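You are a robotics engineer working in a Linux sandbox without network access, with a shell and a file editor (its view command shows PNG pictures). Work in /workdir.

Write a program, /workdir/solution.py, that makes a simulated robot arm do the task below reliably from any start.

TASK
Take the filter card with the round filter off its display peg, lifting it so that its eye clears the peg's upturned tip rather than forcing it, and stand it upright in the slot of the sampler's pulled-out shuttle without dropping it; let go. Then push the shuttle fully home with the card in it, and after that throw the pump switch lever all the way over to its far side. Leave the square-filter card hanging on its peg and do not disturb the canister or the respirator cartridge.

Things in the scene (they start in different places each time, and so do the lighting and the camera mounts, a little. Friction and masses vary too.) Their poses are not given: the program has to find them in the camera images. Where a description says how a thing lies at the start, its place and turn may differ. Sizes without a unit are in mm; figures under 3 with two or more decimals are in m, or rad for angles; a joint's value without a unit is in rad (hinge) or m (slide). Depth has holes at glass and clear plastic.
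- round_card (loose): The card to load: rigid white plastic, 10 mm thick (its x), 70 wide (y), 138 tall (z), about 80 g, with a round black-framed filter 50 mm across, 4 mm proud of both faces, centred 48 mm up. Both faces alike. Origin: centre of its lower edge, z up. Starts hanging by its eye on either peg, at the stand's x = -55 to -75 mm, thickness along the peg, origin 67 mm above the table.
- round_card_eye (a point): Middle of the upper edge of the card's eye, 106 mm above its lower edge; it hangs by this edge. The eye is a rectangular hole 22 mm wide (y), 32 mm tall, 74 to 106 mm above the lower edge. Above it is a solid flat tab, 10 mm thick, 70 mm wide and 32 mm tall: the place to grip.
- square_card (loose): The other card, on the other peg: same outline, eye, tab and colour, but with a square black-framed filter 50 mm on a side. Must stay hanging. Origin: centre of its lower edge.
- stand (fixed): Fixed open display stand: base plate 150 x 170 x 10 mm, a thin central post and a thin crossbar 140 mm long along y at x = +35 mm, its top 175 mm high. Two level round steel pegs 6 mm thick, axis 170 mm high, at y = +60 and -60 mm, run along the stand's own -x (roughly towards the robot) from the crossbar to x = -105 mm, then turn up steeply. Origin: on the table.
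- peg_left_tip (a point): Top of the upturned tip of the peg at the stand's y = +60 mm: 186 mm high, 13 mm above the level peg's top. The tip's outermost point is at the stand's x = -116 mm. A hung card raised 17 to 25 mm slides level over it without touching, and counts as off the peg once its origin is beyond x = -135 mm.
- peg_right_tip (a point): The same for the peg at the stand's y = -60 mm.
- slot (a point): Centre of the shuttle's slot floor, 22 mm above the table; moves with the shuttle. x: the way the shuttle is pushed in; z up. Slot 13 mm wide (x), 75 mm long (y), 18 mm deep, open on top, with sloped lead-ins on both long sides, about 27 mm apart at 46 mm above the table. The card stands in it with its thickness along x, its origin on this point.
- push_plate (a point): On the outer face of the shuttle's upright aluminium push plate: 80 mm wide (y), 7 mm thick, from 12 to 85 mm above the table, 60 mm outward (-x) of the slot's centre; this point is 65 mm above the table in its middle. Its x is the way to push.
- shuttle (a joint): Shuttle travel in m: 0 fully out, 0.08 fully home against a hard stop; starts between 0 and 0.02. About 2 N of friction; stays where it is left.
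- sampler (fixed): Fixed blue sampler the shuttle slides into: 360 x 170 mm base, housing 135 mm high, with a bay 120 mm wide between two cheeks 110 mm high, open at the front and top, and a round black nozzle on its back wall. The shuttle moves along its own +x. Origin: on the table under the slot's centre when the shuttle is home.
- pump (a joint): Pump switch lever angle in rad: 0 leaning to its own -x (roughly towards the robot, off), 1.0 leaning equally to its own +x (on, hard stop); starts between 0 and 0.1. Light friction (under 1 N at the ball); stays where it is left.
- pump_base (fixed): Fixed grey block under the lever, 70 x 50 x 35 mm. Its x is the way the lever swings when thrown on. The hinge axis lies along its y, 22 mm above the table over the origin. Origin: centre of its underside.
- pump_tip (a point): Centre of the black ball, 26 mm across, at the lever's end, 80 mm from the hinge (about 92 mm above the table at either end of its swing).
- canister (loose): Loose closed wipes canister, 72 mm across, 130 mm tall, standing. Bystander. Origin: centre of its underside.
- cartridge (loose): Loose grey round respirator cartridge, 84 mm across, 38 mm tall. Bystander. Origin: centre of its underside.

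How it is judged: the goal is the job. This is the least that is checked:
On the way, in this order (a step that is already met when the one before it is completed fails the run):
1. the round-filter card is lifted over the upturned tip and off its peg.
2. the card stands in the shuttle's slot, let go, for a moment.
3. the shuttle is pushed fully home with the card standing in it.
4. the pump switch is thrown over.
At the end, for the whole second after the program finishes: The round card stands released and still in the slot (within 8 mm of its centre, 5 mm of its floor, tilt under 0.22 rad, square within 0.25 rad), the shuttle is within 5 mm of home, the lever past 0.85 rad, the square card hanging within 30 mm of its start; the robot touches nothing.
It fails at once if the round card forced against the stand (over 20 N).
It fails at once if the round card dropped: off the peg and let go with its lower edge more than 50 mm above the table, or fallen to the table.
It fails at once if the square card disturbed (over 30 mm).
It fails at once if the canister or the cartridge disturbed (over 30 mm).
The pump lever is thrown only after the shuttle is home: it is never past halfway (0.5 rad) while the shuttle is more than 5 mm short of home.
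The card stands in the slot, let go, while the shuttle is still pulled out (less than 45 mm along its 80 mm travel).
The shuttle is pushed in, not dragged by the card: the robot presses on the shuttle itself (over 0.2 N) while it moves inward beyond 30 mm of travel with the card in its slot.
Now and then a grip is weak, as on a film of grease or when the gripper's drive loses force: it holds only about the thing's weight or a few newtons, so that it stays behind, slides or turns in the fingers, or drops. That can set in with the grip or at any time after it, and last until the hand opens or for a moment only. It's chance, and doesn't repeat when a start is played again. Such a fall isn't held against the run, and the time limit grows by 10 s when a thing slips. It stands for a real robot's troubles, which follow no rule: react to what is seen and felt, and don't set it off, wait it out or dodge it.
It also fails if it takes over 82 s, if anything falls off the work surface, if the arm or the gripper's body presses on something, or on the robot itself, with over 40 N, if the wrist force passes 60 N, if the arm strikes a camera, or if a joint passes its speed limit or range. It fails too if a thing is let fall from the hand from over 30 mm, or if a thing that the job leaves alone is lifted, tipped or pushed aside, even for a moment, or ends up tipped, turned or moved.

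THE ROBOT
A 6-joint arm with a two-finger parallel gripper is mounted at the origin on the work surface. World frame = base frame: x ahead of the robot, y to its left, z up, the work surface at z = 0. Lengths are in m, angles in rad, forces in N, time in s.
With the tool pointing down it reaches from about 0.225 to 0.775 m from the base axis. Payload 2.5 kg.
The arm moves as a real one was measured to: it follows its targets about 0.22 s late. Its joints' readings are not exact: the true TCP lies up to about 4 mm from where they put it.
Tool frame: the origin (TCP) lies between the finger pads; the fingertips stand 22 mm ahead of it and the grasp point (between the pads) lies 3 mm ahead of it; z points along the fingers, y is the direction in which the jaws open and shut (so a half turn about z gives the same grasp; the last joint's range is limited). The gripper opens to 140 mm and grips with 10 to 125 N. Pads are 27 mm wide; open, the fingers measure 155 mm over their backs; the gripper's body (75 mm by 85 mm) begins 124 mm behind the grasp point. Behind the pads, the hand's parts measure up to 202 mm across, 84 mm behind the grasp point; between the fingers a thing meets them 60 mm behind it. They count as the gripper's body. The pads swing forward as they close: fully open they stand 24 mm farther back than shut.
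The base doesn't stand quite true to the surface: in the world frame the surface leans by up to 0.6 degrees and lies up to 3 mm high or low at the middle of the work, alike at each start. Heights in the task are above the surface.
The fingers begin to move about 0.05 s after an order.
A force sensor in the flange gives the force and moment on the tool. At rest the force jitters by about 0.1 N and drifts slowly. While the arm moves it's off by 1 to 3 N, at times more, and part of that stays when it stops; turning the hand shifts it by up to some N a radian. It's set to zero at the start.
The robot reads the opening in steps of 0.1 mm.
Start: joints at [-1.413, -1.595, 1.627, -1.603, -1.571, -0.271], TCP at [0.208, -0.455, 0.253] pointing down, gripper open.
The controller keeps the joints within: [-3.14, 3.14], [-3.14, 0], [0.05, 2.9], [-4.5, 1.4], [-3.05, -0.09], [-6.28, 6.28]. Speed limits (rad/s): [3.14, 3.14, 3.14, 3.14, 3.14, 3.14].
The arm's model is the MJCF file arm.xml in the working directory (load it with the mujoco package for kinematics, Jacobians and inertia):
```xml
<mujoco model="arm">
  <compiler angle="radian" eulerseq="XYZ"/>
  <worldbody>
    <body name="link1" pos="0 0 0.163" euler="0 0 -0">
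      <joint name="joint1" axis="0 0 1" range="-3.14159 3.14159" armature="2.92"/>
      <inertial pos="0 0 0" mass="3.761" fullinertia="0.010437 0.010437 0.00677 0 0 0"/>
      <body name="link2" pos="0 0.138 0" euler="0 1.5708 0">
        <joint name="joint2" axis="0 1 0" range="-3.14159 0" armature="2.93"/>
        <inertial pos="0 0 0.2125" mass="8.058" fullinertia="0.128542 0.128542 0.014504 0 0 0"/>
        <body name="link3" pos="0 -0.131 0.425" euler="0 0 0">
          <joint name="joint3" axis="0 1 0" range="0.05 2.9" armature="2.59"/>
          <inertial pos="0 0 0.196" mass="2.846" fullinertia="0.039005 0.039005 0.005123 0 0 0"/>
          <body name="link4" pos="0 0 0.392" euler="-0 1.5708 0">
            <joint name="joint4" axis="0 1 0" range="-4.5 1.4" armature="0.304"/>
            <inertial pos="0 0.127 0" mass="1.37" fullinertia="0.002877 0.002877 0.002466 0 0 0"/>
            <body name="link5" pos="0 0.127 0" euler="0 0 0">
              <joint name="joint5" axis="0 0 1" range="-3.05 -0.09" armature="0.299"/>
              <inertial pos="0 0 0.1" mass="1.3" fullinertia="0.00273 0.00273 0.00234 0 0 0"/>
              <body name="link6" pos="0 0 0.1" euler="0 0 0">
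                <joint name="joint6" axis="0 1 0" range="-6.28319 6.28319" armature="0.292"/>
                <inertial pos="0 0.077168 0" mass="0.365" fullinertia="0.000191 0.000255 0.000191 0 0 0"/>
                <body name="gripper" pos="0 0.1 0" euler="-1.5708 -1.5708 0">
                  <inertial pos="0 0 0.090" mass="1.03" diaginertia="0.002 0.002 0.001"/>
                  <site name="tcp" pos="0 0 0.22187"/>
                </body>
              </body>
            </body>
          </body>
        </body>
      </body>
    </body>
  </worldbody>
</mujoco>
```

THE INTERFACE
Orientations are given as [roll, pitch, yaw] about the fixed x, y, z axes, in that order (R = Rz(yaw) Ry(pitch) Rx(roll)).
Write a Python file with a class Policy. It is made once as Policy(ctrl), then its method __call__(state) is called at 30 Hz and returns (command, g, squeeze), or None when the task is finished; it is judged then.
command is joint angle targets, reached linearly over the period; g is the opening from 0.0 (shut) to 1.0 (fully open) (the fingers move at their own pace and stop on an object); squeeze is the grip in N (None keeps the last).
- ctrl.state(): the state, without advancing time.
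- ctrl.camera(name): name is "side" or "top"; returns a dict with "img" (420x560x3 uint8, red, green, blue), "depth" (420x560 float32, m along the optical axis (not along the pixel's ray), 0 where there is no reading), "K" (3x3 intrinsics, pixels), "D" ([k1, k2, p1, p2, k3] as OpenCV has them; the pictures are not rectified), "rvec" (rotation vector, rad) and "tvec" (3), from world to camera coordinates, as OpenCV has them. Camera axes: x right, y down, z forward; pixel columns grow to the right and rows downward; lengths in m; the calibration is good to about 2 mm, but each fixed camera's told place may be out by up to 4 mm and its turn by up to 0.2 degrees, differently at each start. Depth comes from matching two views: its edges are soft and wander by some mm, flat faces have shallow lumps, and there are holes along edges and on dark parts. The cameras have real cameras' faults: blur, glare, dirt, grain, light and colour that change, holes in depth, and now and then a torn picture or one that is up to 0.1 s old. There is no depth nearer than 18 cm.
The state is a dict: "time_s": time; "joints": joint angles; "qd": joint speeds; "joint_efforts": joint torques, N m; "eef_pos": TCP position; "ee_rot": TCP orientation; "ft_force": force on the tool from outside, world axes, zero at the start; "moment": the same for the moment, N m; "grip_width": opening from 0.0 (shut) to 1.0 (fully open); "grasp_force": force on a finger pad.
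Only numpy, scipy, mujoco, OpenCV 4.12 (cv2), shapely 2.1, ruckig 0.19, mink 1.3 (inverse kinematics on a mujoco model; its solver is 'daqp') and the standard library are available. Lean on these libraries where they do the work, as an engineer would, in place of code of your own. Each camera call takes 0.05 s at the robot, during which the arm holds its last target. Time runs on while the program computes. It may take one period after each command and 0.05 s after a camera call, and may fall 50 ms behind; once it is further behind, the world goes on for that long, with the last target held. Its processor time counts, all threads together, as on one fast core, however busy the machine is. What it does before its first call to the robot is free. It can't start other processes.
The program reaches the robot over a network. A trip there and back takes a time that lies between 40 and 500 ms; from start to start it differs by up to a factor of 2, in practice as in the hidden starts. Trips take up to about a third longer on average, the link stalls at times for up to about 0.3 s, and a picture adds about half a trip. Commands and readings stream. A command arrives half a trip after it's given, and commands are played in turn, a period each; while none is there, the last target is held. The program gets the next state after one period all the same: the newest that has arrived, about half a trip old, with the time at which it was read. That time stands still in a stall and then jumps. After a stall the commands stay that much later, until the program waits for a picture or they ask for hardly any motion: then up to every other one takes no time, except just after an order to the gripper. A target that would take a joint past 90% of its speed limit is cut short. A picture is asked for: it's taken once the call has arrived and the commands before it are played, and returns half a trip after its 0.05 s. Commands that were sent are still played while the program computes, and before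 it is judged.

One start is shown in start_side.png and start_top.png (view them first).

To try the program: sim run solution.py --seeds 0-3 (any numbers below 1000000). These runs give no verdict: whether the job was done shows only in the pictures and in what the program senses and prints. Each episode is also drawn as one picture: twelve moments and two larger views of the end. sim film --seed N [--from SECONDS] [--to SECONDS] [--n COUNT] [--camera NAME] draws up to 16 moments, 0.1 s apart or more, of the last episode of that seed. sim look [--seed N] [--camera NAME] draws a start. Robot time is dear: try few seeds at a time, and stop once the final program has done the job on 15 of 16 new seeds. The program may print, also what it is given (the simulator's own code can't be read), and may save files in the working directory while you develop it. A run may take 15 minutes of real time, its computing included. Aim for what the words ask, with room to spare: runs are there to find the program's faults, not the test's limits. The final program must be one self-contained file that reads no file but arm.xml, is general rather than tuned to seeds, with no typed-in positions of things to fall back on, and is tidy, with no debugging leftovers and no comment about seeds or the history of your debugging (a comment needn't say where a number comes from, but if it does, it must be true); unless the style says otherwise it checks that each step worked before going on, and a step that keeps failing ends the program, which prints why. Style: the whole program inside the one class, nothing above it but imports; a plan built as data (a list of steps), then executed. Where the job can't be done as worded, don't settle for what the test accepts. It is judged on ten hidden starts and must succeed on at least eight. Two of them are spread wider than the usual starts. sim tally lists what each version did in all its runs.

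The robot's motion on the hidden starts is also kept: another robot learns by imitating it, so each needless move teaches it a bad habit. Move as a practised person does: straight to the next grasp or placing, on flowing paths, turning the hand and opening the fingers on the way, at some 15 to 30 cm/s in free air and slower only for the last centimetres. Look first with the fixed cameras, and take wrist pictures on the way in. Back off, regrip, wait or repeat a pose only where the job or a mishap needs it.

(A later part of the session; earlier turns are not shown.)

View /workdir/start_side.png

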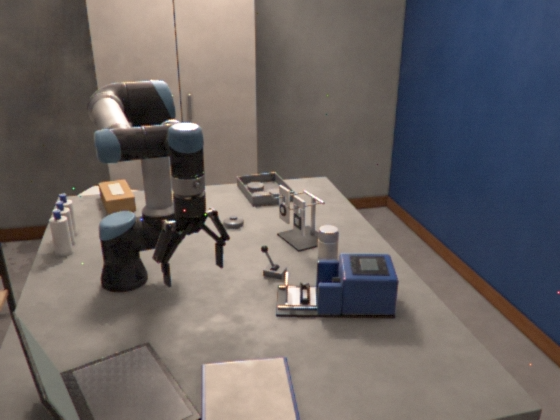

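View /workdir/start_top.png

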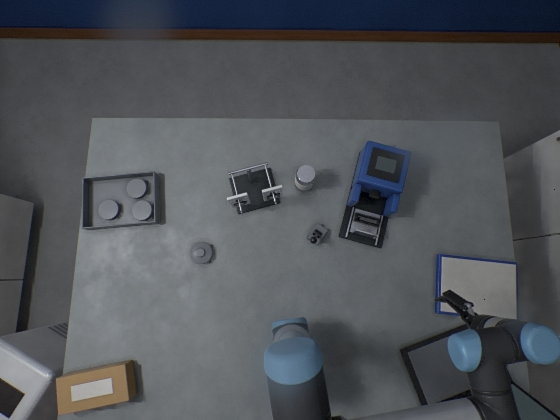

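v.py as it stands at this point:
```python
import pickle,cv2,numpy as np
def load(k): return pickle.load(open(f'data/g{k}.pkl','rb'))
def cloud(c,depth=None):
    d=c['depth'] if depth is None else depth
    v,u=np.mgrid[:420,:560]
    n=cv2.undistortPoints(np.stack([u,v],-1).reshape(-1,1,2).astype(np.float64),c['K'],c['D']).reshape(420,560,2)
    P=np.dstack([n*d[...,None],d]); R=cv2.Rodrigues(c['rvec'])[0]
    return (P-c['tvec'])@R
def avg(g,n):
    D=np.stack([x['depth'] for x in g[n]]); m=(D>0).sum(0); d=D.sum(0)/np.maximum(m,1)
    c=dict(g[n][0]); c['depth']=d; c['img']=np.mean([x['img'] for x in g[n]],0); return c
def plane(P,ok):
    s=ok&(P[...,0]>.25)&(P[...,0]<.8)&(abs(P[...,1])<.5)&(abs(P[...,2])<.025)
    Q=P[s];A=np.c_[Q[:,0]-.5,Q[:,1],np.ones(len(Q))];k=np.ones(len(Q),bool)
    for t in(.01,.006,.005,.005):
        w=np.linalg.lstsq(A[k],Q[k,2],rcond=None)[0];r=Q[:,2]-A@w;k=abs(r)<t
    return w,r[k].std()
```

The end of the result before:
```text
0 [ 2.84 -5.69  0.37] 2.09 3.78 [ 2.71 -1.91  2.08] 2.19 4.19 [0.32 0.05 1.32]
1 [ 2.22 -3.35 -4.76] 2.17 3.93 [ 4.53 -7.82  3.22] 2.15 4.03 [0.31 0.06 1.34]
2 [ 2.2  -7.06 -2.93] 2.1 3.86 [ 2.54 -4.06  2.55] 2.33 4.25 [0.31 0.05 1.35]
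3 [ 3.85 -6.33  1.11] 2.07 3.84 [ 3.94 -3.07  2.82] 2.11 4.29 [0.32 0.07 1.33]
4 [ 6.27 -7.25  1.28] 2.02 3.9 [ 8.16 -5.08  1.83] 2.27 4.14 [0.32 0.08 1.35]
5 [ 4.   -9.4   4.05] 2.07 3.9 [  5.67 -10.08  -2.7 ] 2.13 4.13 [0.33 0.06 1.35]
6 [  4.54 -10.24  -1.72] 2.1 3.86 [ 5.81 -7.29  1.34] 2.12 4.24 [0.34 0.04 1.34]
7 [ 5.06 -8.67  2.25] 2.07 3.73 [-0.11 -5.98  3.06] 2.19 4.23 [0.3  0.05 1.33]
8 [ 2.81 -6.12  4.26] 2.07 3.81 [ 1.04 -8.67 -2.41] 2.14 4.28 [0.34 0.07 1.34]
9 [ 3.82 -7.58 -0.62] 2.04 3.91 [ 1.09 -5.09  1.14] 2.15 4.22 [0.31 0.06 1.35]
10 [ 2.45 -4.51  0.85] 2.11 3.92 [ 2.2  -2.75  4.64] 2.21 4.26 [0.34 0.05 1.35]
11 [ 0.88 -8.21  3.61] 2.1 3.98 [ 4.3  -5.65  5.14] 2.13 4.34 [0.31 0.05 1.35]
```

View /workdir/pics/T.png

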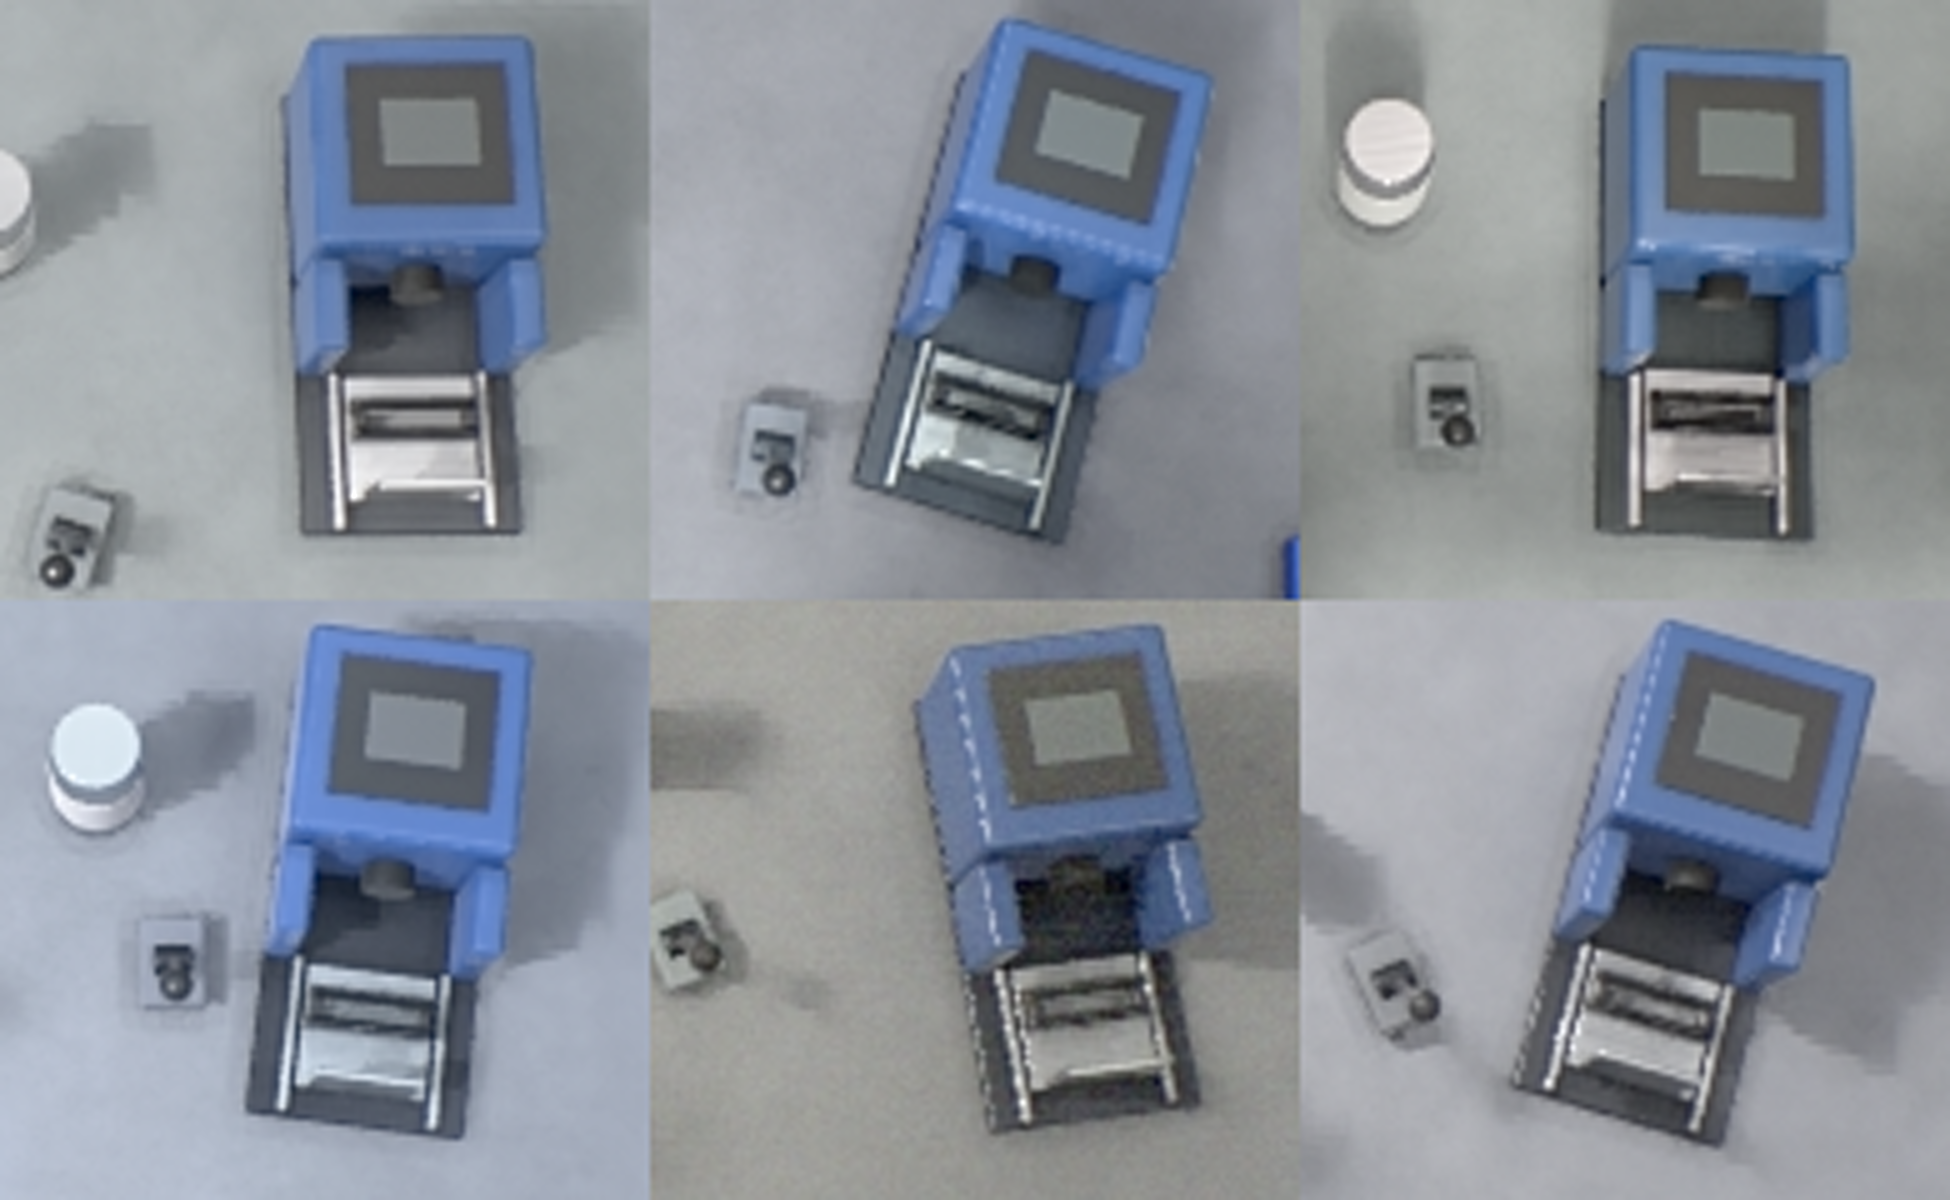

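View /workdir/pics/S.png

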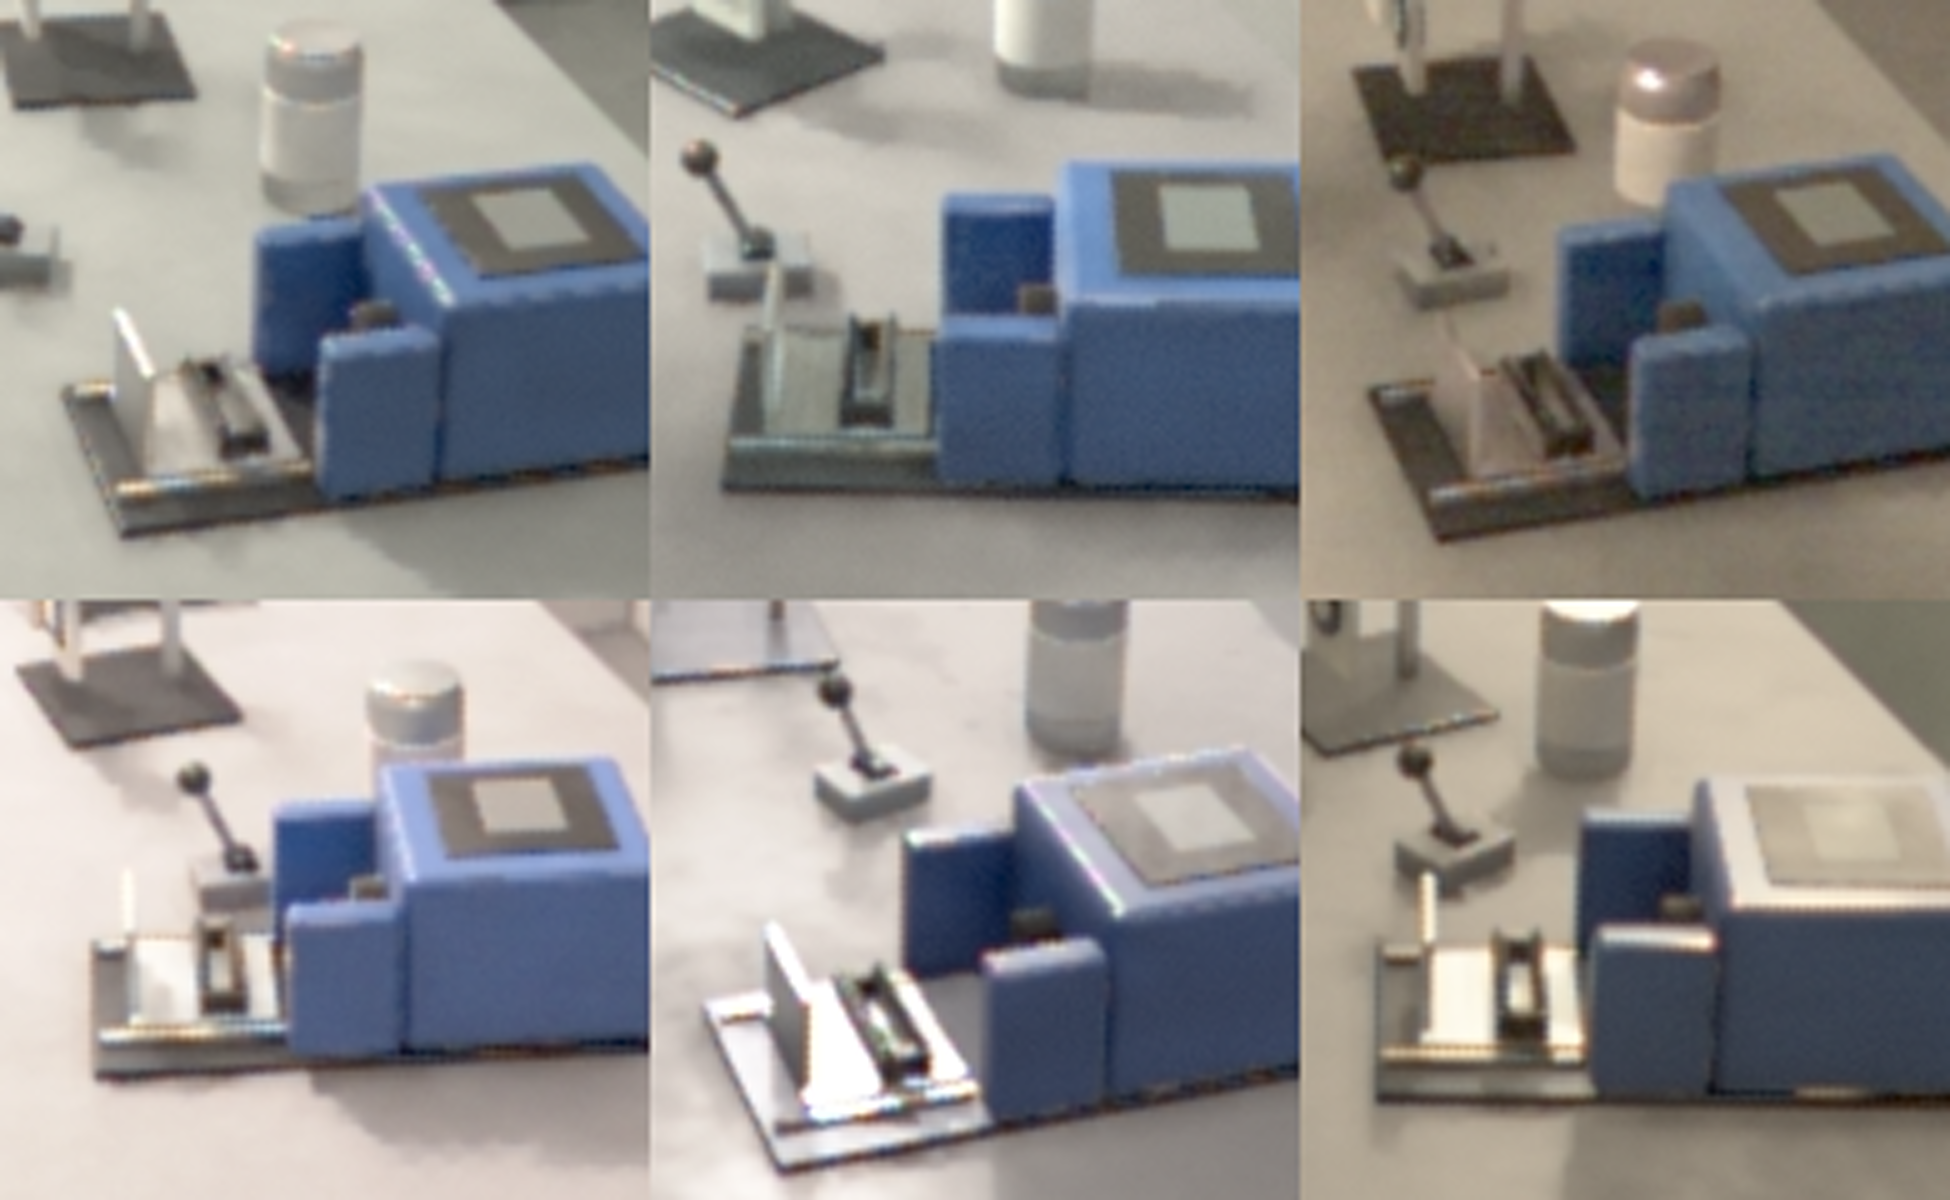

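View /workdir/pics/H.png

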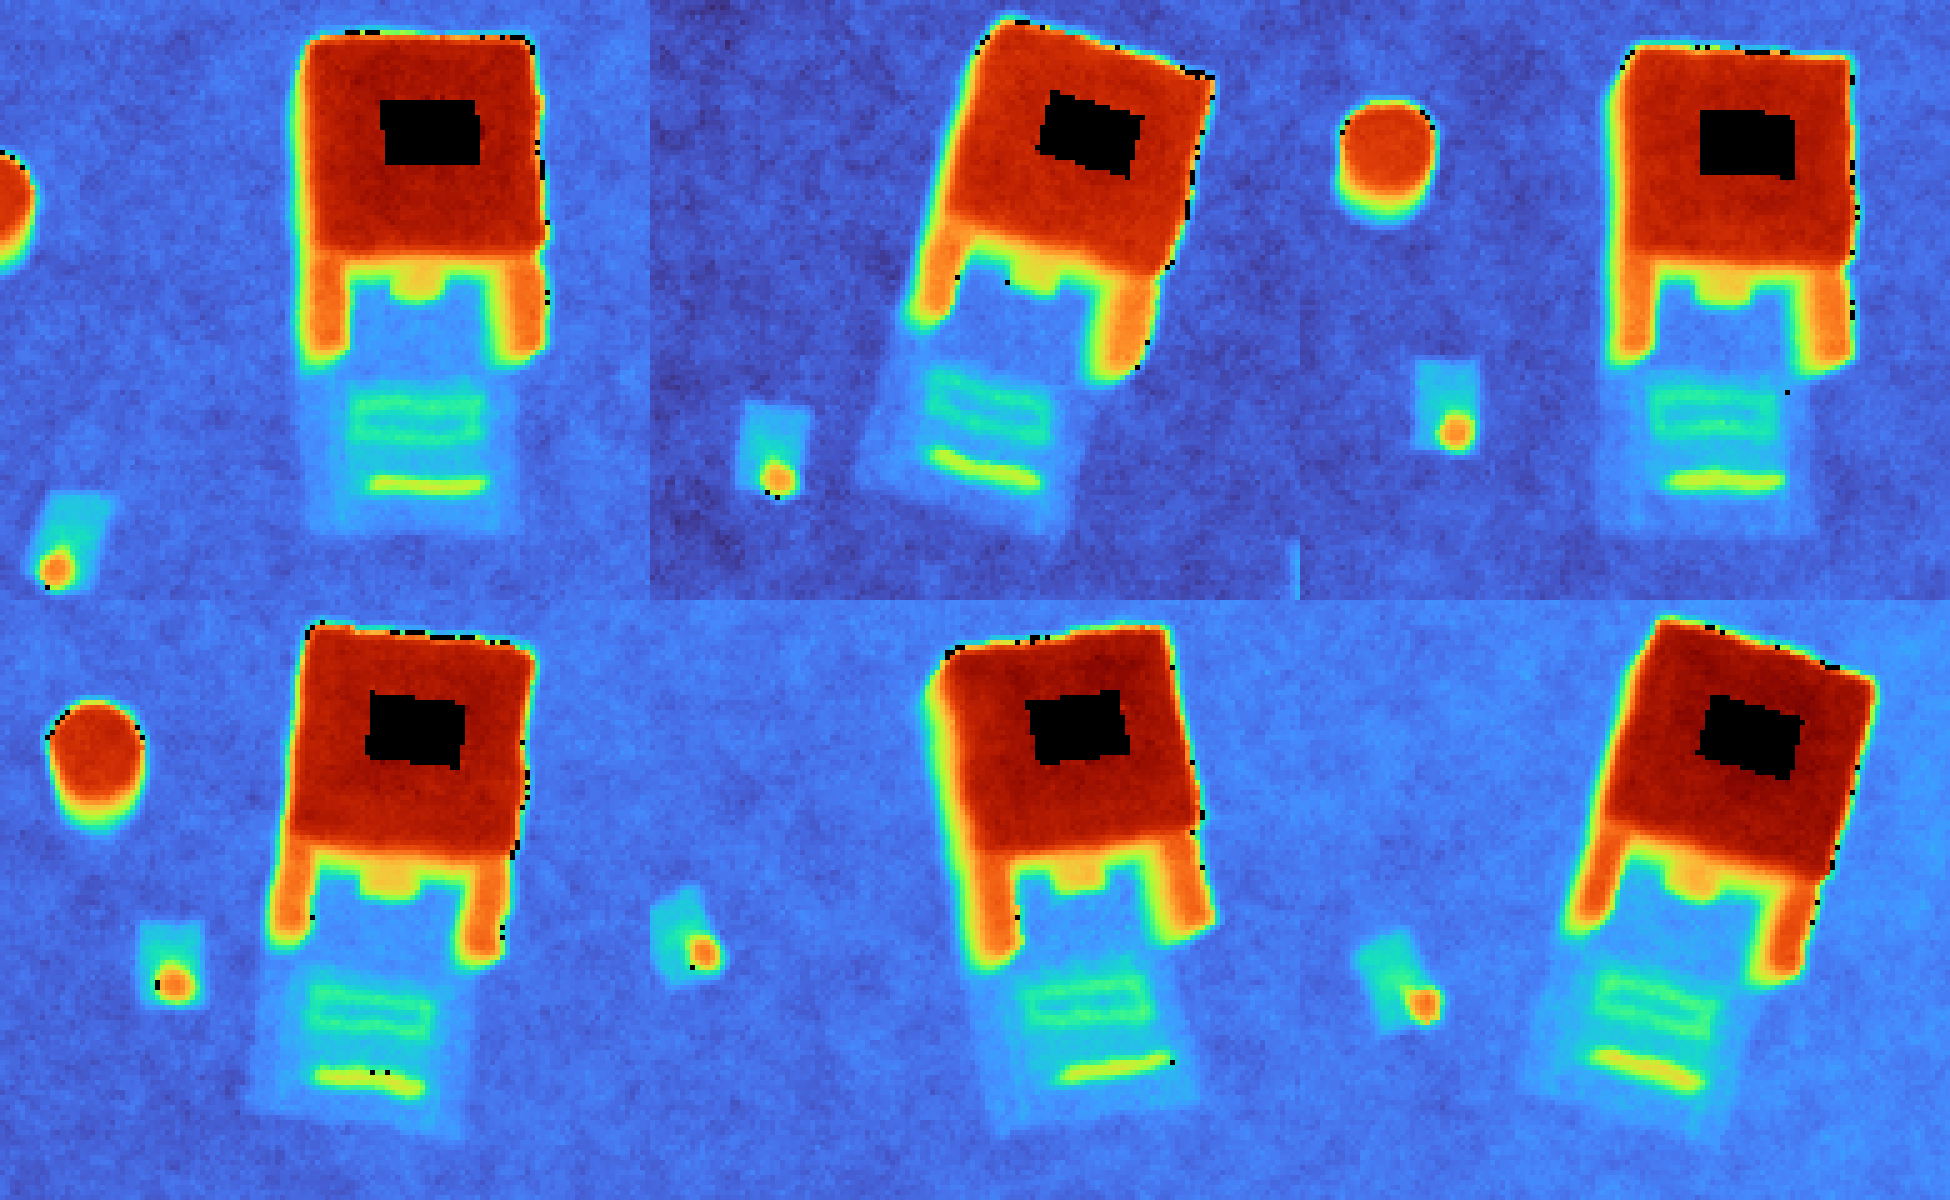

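```bash
cd /workdir; python - <<'E'
import mujoco,numpy as np,time
print(mujoco.__version__); print(mujoco.mj_multiRay.__doc__)
rng=np.random.default_rng(0)
g=''.join(f'<geom type="box" size="{a} {b} {c}" pos="{x} {y} {z}"/>' for a,b,c,x,y,z in np.c_[rng.uniform(.005,.05,(20,3)),rng.uniform(-.1,.1,(20,3))])
m=mujoco.MjModel.from_xml_string(f'<mujoco><worldbody><body mocap="true">{g}</body></worldbody></mujoco>');d=mujoco.MjData(m);mujoco.mj_forward(m,d)
n=50000
v=np.c_[np.mgrid[-.12:.12:250j,-.12:.12:200j].reshape(2,-1).T,-np.ones(n)];v/=np.linalg.norm(v,axis=1)[:,None]
gid=np.zeros(n,np.int32);dist=np.zeros(n);nor=np.zeros(3*n)
t=time.time()
try: mujoco.mj_multiRay(m,d,np.array([0,0,1.3]),v.ravel(),None,1,-1,gid,dist,nor,n,10.)
except Exception as e: print(e)
print(time.time()-t,(gid>=0).mean())
E
python - <<'E'
from v import *
from scipy.ndimage import map_coordinates as mc
# sampler frame from the dark panel (top face), ortho-rectified averages
out={z:[] for z in(.137,.11,.085,.044,.02,.01)};HH=[]
for k in range(12):
    g=load(k);c=avg(g,'top');P=cloud(c);w,_=plane(P,c['depth']>0)
    h=P[...,2]-(w[0]*(P[...,0]-.5)+w[1]*P[...,1]+w[2])
    sel=(h>.125)&(h<.15)&(P[...,0]>.3)&(P[...,1]<-.1)&(P[...,1]>-.45)&(P[...,0]<.9)
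    n,l,st,_=cv2.connectedComponentsWithStats(sel.astype(np.uint8));sel=l==1+np.argmax(st[1:,4])
    (cx,cy),sz,a=cv2.minAreaRect(P[sel][:,:2].astype(np.float32));a=np.radians((a+45)%90-45)
    print(k,round(cx,3),round(cy,3),np.round(sz,3),round(np.degrees(a),1),np.median(h[sel]))
    X,Y=np.mgrid[.1:-.3:-.0005,.11:-.11:-.0005]
    for z in out:
        x=cx+np.cos(a)*X-np.sin(a)*Y;y=cy+np.sin(a)*X+np.cos(a)*Y
        uv=cv2.projectPoints(np.stack([x,y,z+w[0]*(x-.5)+w[1]*y+w[2]],-1).reshape(-1,3)[:],c['rvec'],c['tvec'],c['K'],c['D'])[0].reshape(*X.shape,2).astype(np.float32)
        im=cv2.remap(c['img'].astype(np.float32),uv[...,0],uv[...,1],cv2.INTER_CUBIC);out[z].append(im/im.mean()*110)
ims=[]
for z in (.137,.11,.02,.01):
    im=np.clip(np.mean(out[z],0),0,255).astype(np.uint8)[...,::-1].copy()
    for i in range(0,800,40): cv2.line(im,(0,i),(12,i),(0,0,255));cv2.putText(im,str(100-i//2),(14,i+4),0,.35,(0,0,255))
    for j in range(20,440,40): cv2.line(im,(j,0),(j,12),(0,0,255));cv2.putText(im,str(110-j//2),(j-10,24),0,.35,(0,0,255))
    ims.append(im)
cv2.imwrite('pics/T.png',np.hstack(ims))
E
```

View /workdir/pics/T.png

```text
3.10.0
mj_multiRay(m: mujoco._structs.MjModel, d: mujoco._structs.MjData, pnt: typing.Annotated[numpy.typing.NDArray[numpy.float64], "[3, 1]"], vec: typing.Annotated[numpy.typing.NDArray[numpy.float64], "[m, 1]"], geomgroup: typing.Annotated[numpy.typing.NDArray[numpy.uint8], "[6, 1]"] | None, flg_static: bool, bodyexclude: typing.SupportsInt | typing.SupportsIndex, geomid: typing.Annotated[numpy.typing.NDArray[numpy.int32], "[m, 1]", "flags.writeable"], dist: typing.Annotated[numpy.typing.NDArray[numpy.float64], "[m, 1]", "flags.writeable"], normal: typing.Annotated[numpy.typing.NDArray[numpy.float64], "[m, 1]", "flags.writeable"] | None, nray: typing.SupportsInt | typing.SupportsIndex, cutoff: typing.SupportsFloat | typing.SupportsIndex) -> None

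Intersect multiple rays emanating from a single point, compute normals if given. Similar semantics to mj_ray, but vec, normal and dist are arrays. Geoms further than cutoff are ignored.

0.010685920715332031 0.45028
0 0.739 -0.265 [0.162 0.16 ] -0.6 0.13663002750285036
1 0.713 -0.369 [0.169 0.162] -21.1 0.13610340632499845
2 0.736 -0.278 [0.16  0.166] 2.1 0.13623151128311167
3 0.698 -0.187 [0.163 0.161] -12.1 0.13554962283895813
4 0.7 -0.345 [0.159 0.168] 2.2 0.1359869359218469
5 0.749 -0.342 [0.167 0.16 ] -15.6 0.13517904025714483
6 0.661 -0.216 [0.166 0.161] -22.1 0.1363006541729995
7 0.661 -0.296 [0.16  0.164] 3.3 0.13530349932699917
8 0.708 -0.304 [0.165 0.161] -15.2 0.13603283954761586
9 0.749 -0.337 [0.167 0.162] -16.0 0.13559129831128452
10 0.754 -0.271 [0.164 0.16 ] -19.6 0.13637100752506026
11 0.657 -0.332 [0.164 0.163] -5.9 0.13551848680696152
```

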